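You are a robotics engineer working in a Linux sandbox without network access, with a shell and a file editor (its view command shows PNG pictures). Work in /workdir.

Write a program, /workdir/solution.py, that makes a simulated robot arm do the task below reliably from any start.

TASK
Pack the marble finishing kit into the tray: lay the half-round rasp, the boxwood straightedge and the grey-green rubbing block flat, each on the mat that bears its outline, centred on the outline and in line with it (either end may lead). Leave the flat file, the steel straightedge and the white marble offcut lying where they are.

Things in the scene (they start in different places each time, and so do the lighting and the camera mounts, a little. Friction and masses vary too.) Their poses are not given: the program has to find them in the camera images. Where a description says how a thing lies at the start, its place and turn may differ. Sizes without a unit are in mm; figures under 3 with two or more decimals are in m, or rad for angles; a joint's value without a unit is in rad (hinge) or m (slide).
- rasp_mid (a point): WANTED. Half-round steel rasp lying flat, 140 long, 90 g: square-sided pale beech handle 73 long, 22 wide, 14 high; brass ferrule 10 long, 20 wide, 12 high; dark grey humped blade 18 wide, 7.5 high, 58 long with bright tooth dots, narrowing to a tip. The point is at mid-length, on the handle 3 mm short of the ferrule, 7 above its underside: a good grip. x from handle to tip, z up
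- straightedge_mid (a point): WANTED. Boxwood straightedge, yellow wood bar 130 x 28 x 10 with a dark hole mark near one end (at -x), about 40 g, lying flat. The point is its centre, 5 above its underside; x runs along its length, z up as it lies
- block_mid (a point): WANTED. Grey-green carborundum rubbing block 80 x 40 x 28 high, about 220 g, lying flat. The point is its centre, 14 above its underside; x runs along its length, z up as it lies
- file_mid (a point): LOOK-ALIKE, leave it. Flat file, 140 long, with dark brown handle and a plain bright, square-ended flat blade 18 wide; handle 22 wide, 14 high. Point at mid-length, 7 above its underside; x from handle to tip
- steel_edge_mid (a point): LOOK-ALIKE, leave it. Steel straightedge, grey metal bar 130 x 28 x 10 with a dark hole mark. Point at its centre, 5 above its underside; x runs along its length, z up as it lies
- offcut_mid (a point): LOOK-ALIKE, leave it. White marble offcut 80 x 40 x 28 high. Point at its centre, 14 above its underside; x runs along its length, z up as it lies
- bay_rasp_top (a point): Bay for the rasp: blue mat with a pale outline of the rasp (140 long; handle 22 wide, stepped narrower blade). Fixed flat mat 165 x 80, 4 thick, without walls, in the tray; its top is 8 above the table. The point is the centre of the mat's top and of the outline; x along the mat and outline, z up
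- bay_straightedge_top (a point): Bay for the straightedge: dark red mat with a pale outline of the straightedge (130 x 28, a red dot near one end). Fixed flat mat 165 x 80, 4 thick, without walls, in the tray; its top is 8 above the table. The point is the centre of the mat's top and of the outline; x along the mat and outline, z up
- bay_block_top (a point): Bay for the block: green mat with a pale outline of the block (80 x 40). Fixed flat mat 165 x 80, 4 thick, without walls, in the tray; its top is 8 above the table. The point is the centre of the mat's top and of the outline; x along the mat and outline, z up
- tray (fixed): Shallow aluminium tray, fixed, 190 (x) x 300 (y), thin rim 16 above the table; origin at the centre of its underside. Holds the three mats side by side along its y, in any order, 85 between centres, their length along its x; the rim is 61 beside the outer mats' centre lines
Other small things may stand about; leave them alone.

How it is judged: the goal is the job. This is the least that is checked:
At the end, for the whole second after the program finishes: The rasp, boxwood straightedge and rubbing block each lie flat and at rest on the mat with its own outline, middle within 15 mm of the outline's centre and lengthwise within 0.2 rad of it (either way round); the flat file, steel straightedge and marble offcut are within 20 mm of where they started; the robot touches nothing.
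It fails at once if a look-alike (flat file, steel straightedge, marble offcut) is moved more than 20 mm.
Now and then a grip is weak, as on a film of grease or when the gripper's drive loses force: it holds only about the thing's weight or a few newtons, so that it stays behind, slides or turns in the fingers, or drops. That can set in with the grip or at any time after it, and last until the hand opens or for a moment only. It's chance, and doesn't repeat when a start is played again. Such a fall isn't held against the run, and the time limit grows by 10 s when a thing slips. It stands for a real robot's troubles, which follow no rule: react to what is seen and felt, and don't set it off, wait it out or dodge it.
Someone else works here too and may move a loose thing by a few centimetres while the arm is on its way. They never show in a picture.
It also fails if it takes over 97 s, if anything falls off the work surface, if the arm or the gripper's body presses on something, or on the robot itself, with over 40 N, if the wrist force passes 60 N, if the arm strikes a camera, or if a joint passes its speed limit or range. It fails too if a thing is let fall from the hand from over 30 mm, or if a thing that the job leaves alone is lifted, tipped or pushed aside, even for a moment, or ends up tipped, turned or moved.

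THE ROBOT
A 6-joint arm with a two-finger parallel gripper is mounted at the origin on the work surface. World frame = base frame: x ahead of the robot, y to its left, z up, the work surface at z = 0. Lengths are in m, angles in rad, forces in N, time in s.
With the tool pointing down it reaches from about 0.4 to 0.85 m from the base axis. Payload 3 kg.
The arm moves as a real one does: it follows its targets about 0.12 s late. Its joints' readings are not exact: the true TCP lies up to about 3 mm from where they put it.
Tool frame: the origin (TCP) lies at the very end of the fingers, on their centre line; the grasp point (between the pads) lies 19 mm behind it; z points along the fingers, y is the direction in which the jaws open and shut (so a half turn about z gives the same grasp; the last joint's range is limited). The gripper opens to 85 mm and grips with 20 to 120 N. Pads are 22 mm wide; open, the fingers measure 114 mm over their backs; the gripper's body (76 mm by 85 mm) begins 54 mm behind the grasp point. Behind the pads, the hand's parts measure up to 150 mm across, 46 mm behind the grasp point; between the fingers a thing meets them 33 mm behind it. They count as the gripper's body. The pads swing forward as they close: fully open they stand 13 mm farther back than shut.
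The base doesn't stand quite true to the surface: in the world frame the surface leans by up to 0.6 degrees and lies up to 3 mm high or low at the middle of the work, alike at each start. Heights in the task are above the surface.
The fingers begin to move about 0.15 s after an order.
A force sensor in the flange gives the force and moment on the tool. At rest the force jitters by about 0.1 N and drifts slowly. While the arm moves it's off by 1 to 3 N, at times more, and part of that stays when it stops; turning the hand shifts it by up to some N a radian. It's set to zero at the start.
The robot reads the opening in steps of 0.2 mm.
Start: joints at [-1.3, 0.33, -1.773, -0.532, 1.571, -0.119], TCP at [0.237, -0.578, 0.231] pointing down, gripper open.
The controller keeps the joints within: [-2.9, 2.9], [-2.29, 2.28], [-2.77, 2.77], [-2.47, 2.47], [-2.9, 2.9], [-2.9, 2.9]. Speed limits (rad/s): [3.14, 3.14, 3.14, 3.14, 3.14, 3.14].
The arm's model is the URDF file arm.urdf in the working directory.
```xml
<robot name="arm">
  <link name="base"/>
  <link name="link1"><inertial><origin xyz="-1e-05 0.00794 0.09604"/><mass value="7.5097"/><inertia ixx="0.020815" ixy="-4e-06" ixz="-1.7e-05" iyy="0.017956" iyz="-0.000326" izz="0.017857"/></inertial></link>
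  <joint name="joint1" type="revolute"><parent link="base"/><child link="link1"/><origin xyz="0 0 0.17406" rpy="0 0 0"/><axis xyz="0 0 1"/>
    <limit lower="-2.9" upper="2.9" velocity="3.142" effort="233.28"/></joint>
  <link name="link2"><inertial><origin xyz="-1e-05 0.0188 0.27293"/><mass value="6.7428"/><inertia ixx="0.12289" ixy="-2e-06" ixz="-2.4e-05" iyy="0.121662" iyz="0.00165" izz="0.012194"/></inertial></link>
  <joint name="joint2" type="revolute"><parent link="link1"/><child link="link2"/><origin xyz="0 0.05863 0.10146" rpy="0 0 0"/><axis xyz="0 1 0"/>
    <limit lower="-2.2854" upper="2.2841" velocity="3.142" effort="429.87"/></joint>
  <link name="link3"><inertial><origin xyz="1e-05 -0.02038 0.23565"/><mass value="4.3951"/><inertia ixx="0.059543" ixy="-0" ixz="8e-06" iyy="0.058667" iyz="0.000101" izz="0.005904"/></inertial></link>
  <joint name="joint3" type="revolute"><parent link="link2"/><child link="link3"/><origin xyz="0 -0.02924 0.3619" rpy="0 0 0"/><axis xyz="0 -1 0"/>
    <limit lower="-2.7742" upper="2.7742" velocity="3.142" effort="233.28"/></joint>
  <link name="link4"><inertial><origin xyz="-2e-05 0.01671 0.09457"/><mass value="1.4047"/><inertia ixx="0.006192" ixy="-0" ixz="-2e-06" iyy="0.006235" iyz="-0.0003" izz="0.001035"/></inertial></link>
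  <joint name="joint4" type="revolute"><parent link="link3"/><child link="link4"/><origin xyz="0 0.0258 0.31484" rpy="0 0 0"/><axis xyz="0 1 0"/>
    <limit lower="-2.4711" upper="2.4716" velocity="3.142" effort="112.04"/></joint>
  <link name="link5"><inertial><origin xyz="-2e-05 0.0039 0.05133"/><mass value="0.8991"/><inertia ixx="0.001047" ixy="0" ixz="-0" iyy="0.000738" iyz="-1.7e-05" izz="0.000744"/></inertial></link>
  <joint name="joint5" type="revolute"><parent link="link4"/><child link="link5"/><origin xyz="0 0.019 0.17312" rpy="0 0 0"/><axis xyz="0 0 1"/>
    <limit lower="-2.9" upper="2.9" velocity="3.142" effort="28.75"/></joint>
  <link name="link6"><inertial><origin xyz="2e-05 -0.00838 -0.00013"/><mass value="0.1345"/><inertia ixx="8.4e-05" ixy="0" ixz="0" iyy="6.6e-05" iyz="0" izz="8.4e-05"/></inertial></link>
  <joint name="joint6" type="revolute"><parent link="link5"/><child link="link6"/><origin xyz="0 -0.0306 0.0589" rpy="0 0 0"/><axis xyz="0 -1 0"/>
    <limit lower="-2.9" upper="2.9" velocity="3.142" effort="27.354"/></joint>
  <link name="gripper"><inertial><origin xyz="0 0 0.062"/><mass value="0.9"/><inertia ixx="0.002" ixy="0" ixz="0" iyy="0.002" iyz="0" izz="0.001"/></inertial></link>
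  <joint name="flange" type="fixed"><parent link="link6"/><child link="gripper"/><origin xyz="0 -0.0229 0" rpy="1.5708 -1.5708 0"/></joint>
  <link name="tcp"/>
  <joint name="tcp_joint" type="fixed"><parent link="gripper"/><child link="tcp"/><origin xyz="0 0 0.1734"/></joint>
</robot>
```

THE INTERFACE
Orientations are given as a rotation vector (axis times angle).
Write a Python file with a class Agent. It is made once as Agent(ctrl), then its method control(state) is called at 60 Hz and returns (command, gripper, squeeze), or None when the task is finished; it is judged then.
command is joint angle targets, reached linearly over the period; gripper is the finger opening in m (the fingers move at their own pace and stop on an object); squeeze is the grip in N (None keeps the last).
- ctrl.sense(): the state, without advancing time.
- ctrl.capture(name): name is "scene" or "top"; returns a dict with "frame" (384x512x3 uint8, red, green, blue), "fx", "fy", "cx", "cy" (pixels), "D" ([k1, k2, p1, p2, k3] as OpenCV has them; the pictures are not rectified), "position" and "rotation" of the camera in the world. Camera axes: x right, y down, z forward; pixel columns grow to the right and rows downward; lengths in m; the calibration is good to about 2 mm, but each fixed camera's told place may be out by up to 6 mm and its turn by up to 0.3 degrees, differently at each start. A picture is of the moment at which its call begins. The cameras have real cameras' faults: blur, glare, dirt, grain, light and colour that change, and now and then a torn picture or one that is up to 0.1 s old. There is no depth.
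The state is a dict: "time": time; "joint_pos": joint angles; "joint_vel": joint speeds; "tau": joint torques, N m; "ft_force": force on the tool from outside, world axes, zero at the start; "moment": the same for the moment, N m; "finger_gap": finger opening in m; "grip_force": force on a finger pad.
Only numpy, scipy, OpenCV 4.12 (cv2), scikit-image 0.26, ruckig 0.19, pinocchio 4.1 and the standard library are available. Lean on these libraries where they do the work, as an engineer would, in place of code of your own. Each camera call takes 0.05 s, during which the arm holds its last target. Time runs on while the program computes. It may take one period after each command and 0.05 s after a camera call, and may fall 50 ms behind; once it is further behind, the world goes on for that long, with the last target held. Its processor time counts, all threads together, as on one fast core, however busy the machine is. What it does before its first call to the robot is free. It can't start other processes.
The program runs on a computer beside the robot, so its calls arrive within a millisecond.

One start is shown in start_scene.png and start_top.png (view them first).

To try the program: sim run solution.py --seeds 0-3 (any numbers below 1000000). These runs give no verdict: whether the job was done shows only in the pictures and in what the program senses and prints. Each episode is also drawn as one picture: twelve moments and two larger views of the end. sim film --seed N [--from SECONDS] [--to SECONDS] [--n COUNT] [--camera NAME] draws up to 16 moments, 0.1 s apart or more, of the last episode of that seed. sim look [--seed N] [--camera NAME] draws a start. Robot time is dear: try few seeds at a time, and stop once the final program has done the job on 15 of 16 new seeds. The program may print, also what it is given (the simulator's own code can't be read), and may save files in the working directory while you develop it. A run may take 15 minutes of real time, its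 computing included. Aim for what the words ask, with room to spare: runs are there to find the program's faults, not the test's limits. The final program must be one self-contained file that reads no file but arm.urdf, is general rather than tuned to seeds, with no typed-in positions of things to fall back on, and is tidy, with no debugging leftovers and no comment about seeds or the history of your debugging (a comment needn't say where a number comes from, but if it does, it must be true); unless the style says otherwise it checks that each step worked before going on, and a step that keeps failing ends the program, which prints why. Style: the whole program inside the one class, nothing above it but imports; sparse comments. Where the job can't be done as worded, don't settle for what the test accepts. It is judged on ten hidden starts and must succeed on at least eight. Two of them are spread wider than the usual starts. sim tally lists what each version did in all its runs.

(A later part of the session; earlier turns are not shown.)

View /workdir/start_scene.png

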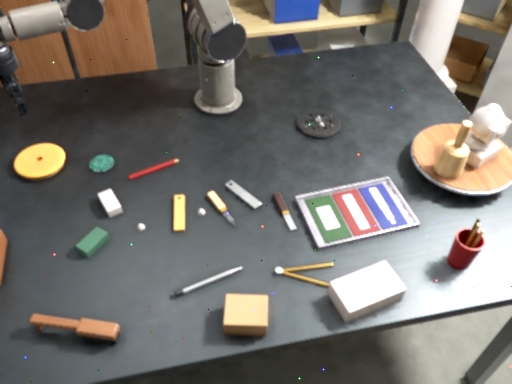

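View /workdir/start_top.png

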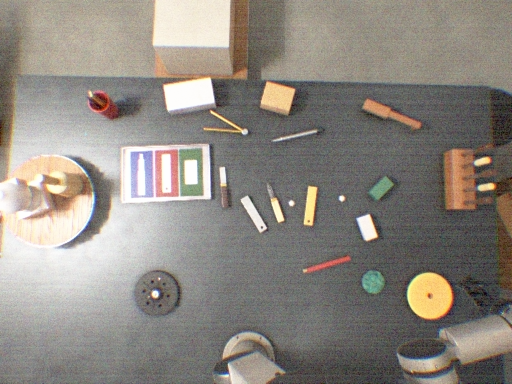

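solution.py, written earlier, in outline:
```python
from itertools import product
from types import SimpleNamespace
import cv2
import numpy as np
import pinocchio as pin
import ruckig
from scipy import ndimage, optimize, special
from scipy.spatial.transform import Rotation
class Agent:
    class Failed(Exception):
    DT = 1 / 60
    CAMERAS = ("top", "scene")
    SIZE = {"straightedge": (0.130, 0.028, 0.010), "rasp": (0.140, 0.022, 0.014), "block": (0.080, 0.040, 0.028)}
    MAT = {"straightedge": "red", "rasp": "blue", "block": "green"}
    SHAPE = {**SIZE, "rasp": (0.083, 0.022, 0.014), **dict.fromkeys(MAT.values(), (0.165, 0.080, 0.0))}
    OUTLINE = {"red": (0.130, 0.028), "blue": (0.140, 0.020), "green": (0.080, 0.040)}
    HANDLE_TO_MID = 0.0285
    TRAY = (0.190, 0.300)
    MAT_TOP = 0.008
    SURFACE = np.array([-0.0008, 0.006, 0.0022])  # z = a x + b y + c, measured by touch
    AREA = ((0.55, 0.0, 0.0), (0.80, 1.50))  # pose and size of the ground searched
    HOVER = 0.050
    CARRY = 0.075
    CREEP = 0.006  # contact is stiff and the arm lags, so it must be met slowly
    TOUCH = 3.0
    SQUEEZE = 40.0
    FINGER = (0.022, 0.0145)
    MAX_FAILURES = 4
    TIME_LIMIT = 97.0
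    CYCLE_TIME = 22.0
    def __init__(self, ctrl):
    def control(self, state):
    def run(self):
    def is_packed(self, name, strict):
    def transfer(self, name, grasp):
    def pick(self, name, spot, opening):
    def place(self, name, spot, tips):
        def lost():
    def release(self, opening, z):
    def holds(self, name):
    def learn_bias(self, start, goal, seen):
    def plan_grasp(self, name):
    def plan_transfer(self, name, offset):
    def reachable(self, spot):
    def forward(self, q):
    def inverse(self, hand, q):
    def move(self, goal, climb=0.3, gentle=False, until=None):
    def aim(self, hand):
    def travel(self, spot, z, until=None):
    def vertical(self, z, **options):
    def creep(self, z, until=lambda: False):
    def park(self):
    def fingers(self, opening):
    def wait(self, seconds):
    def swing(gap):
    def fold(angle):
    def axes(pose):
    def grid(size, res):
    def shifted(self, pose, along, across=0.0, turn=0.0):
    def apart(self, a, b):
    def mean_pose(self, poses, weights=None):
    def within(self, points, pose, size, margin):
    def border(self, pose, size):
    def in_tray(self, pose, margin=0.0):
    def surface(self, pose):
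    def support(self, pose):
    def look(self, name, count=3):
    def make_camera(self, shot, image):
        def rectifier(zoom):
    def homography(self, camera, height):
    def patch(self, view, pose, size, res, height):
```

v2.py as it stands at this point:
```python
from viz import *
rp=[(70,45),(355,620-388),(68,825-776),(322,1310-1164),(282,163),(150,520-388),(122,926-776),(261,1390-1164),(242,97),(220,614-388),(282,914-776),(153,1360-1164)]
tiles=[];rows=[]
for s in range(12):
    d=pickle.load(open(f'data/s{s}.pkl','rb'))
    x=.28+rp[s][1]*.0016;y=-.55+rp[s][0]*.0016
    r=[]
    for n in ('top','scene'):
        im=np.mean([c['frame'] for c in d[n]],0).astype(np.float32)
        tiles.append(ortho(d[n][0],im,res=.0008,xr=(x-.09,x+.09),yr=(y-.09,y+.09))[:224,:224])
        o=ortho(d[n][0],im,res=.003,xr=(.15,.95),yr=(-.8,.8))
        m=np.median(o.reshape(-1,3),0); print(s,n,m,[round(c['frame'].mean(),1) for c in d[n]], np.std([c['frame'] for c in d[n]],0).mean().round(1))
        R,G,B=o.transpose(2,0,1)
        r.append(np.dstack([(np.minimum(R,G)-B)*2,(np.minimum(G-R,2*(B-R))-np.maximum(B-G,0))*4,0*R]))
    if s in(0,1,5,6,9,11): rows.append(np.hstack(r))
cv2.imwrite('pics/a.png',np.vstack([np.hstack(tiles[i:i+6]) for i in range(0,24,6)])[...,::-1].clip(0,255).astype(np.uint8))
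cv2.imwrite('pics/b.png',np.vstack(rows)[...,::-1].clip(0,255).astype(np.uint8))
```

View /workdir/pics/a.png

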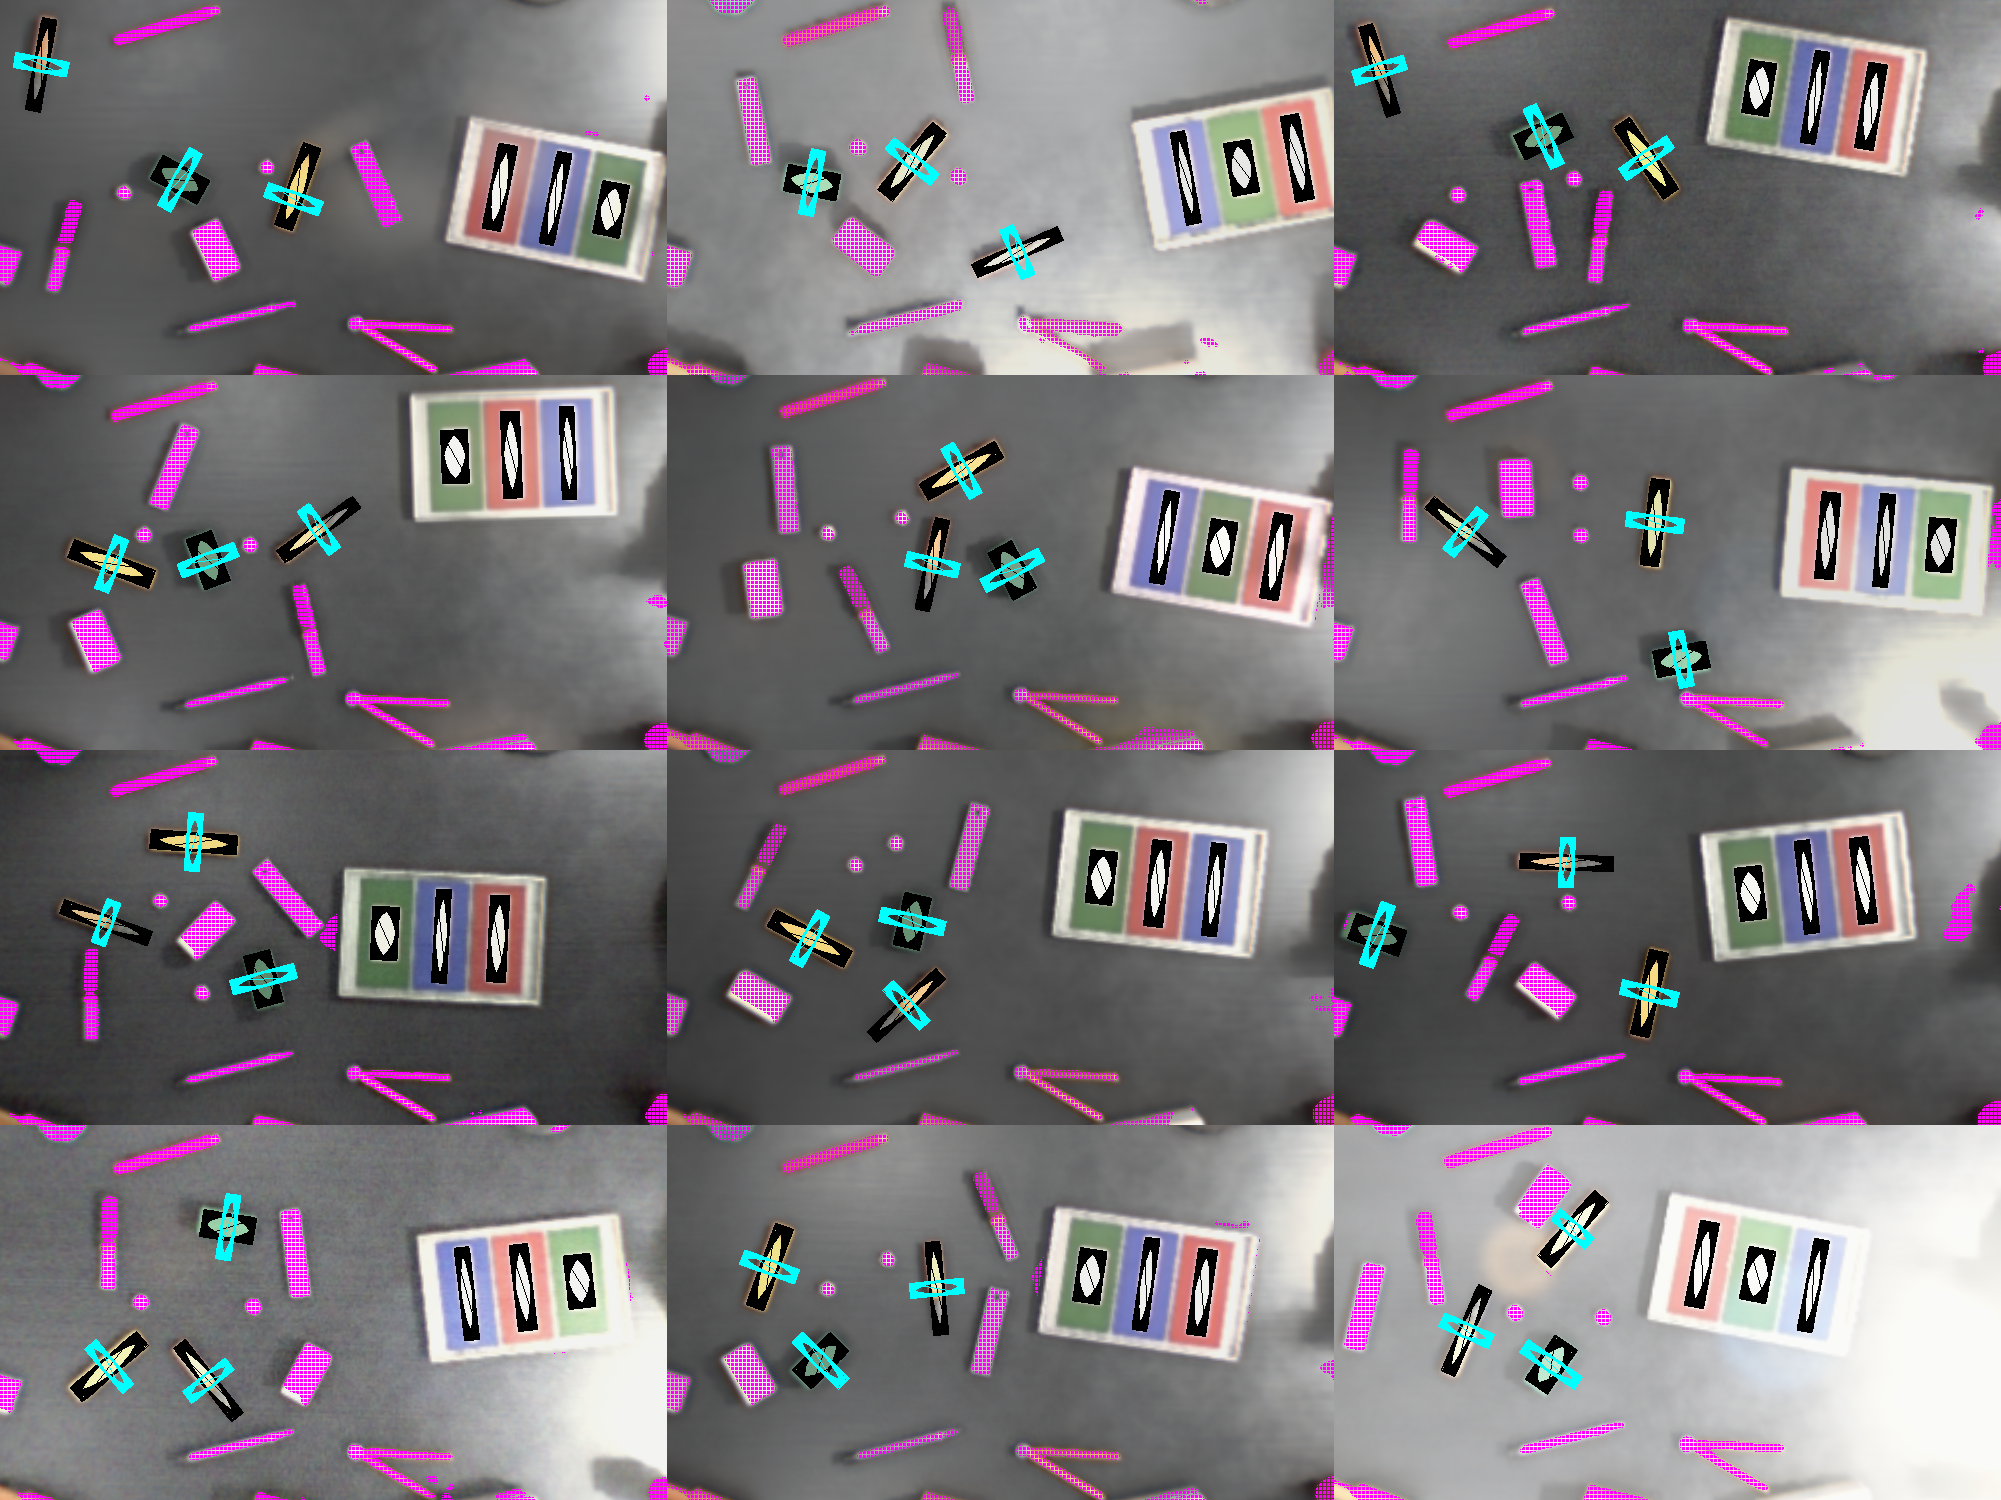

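```bash
cd /workdir; cat > devtail.py <<'E'

import pickle, time
Base = Agent
class Agent(Base):
    def __init__(s, ctrl):
        class C:
            def sense(_): return ctrl.sense()
            def capture(_, n):
                r = ctrl.capture(n); s.shots.append((n, r)); return r
        s.shots=[]; s.ev=[]; s.log=[]; s.tag=None
        super().__init__(C())
    def dump(s):
        if s.tag is None: s.tag='data/r_%d.pkl'%(time.time_ns()//1000%10**10); print(s.tag)
        with open(s.tag,'ab') as f: pickle.dump((s.ev,s.log),f)
        s.ev=[]; s.log=[]
    def survey(s):
        s.shots=[]
        try: super().survey()
        finally: s.ev.append(('survey',s.state,s.shots)); s.dump()
    def glance(s,n,e):
        s.shots=[]; r=super().glance(n,e); s.ev.append(('glance',s.state,s.shots,n,e,s.hand.copy(),s.bias.copy())); s.dump()
        print('%.1f glance'%s.state['time'],n,e.round(3),None if r is None else ((r-e)*1000).round(1),'bias',(s.bias*1000).round(1)); return r
    def creep(s,z,*a,**k):
        r=yield from super().creep(z,*a,**k)
        if r: print('%.1f   touch at %.1f mm, %.1f above the end'%(s.state['time'],1000*(s.hand[2]+s.swing(s.state['finger_gap'])-s.surface(s.hand)),1000*(s.hand[2]-z)))
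        return r
    def control(s,st):
        r=super().control(st)
        s.log.append(np.r_[st['time'],s.hand,s.forward(st['joint_pos']),st['ft_force'],st['moment'],st['finger_gap'],st['grip_force'],s.opening])
        if r is None: s.dump()
        return r
E
cat > dev.sh <<'E'
cat solution.py devtail.py > dev.py; sim run dev.py --seeds $1
E
time sh dev.sh 0-3
```

```text
seed 0: ran (51.63 s, 1.32 s of it while the program computed)
  peaks (forces smoothed over 0.04 s; joint_speed as a share of its limit): {'wrist_N': 5.31, 'joint_speed': 0.82}
  printed:
    data/r_6064464599.pkl
    4.1 glance straightedge [ 0.549 -0.053  2.808] [-1.7  0.1  3.9] bias [0. 0.]
    13.0   touch at 11.9 mm, 11.0 above the end
    14.7 glance straightedge [0.55  0.25  2.946] [-3.5  6.6 21.3] bias [0. 0.]
    17.5 glance rasp [ 0.366 -0.438  6.104] [ -5.8   0.5 -23.9] bias [0.6 3.6]
    28.5   touch at 11.3 mm, 10.4 above the end
    30.1 glance rasp [0.566 0.333 6.088] [ 0.5 -1.3 14. ] bias [0.6 3.6]
    32.5 glance block [ 0.538 -0.23   1.054] [ 1.5 -0.9 82.5] bias [0.5 3.1]
    44.5   touch at 21.2 mm, 11.3 above the end
    46.1 glance block [ 0.583  0.417 -0.196] [-4.3  1.6 45.9] bias [0.5 3.1]
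    Packed: straightedge 5.2 mm and 0.04 rad off, rasp 1.0 mm and 0.01 rad off, block 1.6 mm and 0.02 rad off
seed 1: ran (54.1 s, 2.22 s of it while the program computed)
  peaks (forces smoothed over 0.04 s; joint_speed as a share of its limit): {'wrist_N': 5.67, 'joint_speed': 0.78}
  printed:
    data/r_6064620928.pkl
    4.1 glance straightedge [ 0.511 -0.132  2.457] [ 0.2 -1.3 25.9] bias [0. 0.]
    13.4   touch at 12.1 mm, 11.2 above the end
    15.0 glance straightedge [0.505 0.445 3.32 ] [1.  9.4 7.3] bias [0. 0.]
    17.3 glance rasp [0.647 0.025 1.979] [-0.   0.1  2.7] bias [-2.2  5.5]
    27.9   touch at 11.5 mm, 10.6 above the end
    29.5 glance rasp [0.536 0.278 3.32 ] [ 2.4 -2.  19.1] bias [-2.2  5.5]
    32.0 glance block [ 0.543 -0.282  1.379] [  0.1  -0.2 -14.9] bias [-0.1  5.2]
    44.1   touch at 21.1 mm, 11.2 above the end
    45.7 glance block [0.52  0.361 0.179] [  9.3  -2.6 -23.9] bias [-0.1  5.2]
    49.0 s, survey: cannot find the block; looking again
    50.0 s, survey: cannot find the block; looking again
    51.0 s, survey: cannot find the block; looking again
    Giving up on the survey: cannot find the block
seed 2: ran (39.62 s, 2.7 s of it while the program computed)
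  peaks (forces smoothed over 0.04 s; joint_speed as a share of its limit): {'wrist_N': 28.93, 'joint_speed': 0.68}; upsets: ['rasp was moved 19 mm at 2.8 s']
  printed:
    data/r_6064095163.pkl
    4.7 glance straightedge [ 0.506 -0.032  0.604] [  1.    2.6 -25.4] bias [0. 0.]
    13.7   touch at 12.0 mm, 11.1 above the end
    15.3 glance straightedge [ 0.428  0.305 -0.161] None bias [0. 0.]
    15.3 s, straightedge: it is not seen on its outline; looking again
    22.2 glance straightedge [ 0.605 -0.194  0.19 ] [-4.  -0.7 -6.3] bias [0. 0.]
    30.2   touch at 21.8 mm, 20.9 above the end
    31.8 glance straightedge [ 0.428  0.305 -0.161] None bias [0. 0.]
    31.8 s, straightedge: it is not seen on its outline; looking again
    35.1 s, survey: cannot find the straightedge; looking again
    36.0 s, survey: cannot find the straightedge; looking again
    36.9 s, survey: cannot find the straightedge; looking again
    Giving up on the survey: cannot find the straightedge
seed 3: ran (60.93 s, 2.83 s of it while the program computed)
  peaks (forces smoothed over 0.04 s; joint_speed as a share of its limit): {'wrist_N': 6.44, 'joint_speed': 0.69}; upsets: ['rasp was moved 25 mm at 3.2 s']
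  printed:
    data/r_6064155540.pkl
    4.7 glance rasp [ 0.501 -0.022  2.198] [-14.2  20.6  33.4] bias [0. 0.]
    4.7 s, rasp: it is no longer where it was seen; looking again
    11.4 glance rasp [ 4.880e-01 -1.000e-03  2.201e+00] [-0.5  0.8 -8.1] bias [0. 0.]
    21.7   touch at 11.9 mm, 11.0 above the end
    23.4 glance rasp [0.386 0.352 3.175] [ -6.   -0.4 -21.7] bias [0. 0.]
    26.2 glance straightedge [ 0.552 -0.333  1.208] [ 0.5  1.2 -8.3] bias [-3.3 -2. ]
    35.8   touch at 11.6 mm, 10.7 above the end
    37.4 glance straightedge [0.389 0.267 0.034] [0.7 1.9 3. ] bias [-3.3 -2. ]
    39.8 glance block [ 0.547 -0.188  0.364] [  0.9   0.4 -10.8] bias [-2.7 -1.7]
    51.7   touch at 20.6 mm, 10.7 above the end
    53.3 glance block [0.391 0.182 0.034] [ -2.8  -1.7 -12. ] bias [-2.7 -1.7]
    56.5 s, survey: cannot find the straightedge; looking again
    57.3 s, survey: cannot find the straightedge; looking again
    58.1 s, survey: cannot find the straightedge; looking again
    Giving up on the survey: cannot find the straightedge
seed 0 drawn, picture: /workdir/pics/film_17_0.png
seed 1 drawn, picture: /workdir/pics/film_17_1.png
seed 2 drawn, picture: /workdir/pics/film_17_2.png
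seed 3 drawn, picture: /workdir/pics/film_17_3.png
4 run

real	1m14.669s
user	0m0.049s
sys	0m0.004s
```

View /workdir/pics/film_17_2.png

```bash
cd /workdir; cat > rp.py <<'E'
import pickle,sys,time,numpy as np,cv2
from solution import Agent
np.set_printoptions(suppress=True,precision=3,linewidth=200)
def load(f):
    ev=[];log=[]
    with open(f,'rb') as h:
        while True:
            try: d=pickle.load(h)
            except EOFError: break
            if isinstance(d,dict): return [('survey',d['state'],[(n,c) for n in('top','scene') for c in d[n]])],None
            ev+=d[0];log+=d[1]
    return ev,np.array(log)
class C:
    def __init__(s,e): s.e=e; s.i=0
    def sense(s): return s.e[1]
    def capture(s,n): s.i+=1; l=[r for k,r in s.e[2] if k==n]; return l[s.i%len(l)]
E
cat > v3.py <<'E'
from rp import *
rows=[]
for f in sys.argv[1:]:
    ev,log=load(f); c=C(ev[0]); a=Agent(c); a.survey()
    c.e=[e for e in ev if e[0]=='survey'][-1]
    r=[]
    for n in a.CAMERAS:
        p=a.patch(a.look(n,5),a.tray,(.24,.34),.001,.014); r+=[p,np.dstack([a.tint(p,'rasp')*2,a.tint(p,'block')*5,p[...,0]*0])]
    rows.append(np.hstack(r))
cv2.imwrite('pics/a.png',np.vstack(rows)[...,::-1].clip(0,255).astype(np.uint8))
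E
python3 v3.py data/r_6064{464599,620928,095163,155540}.pkl
```

View /workdir/pics/a.png

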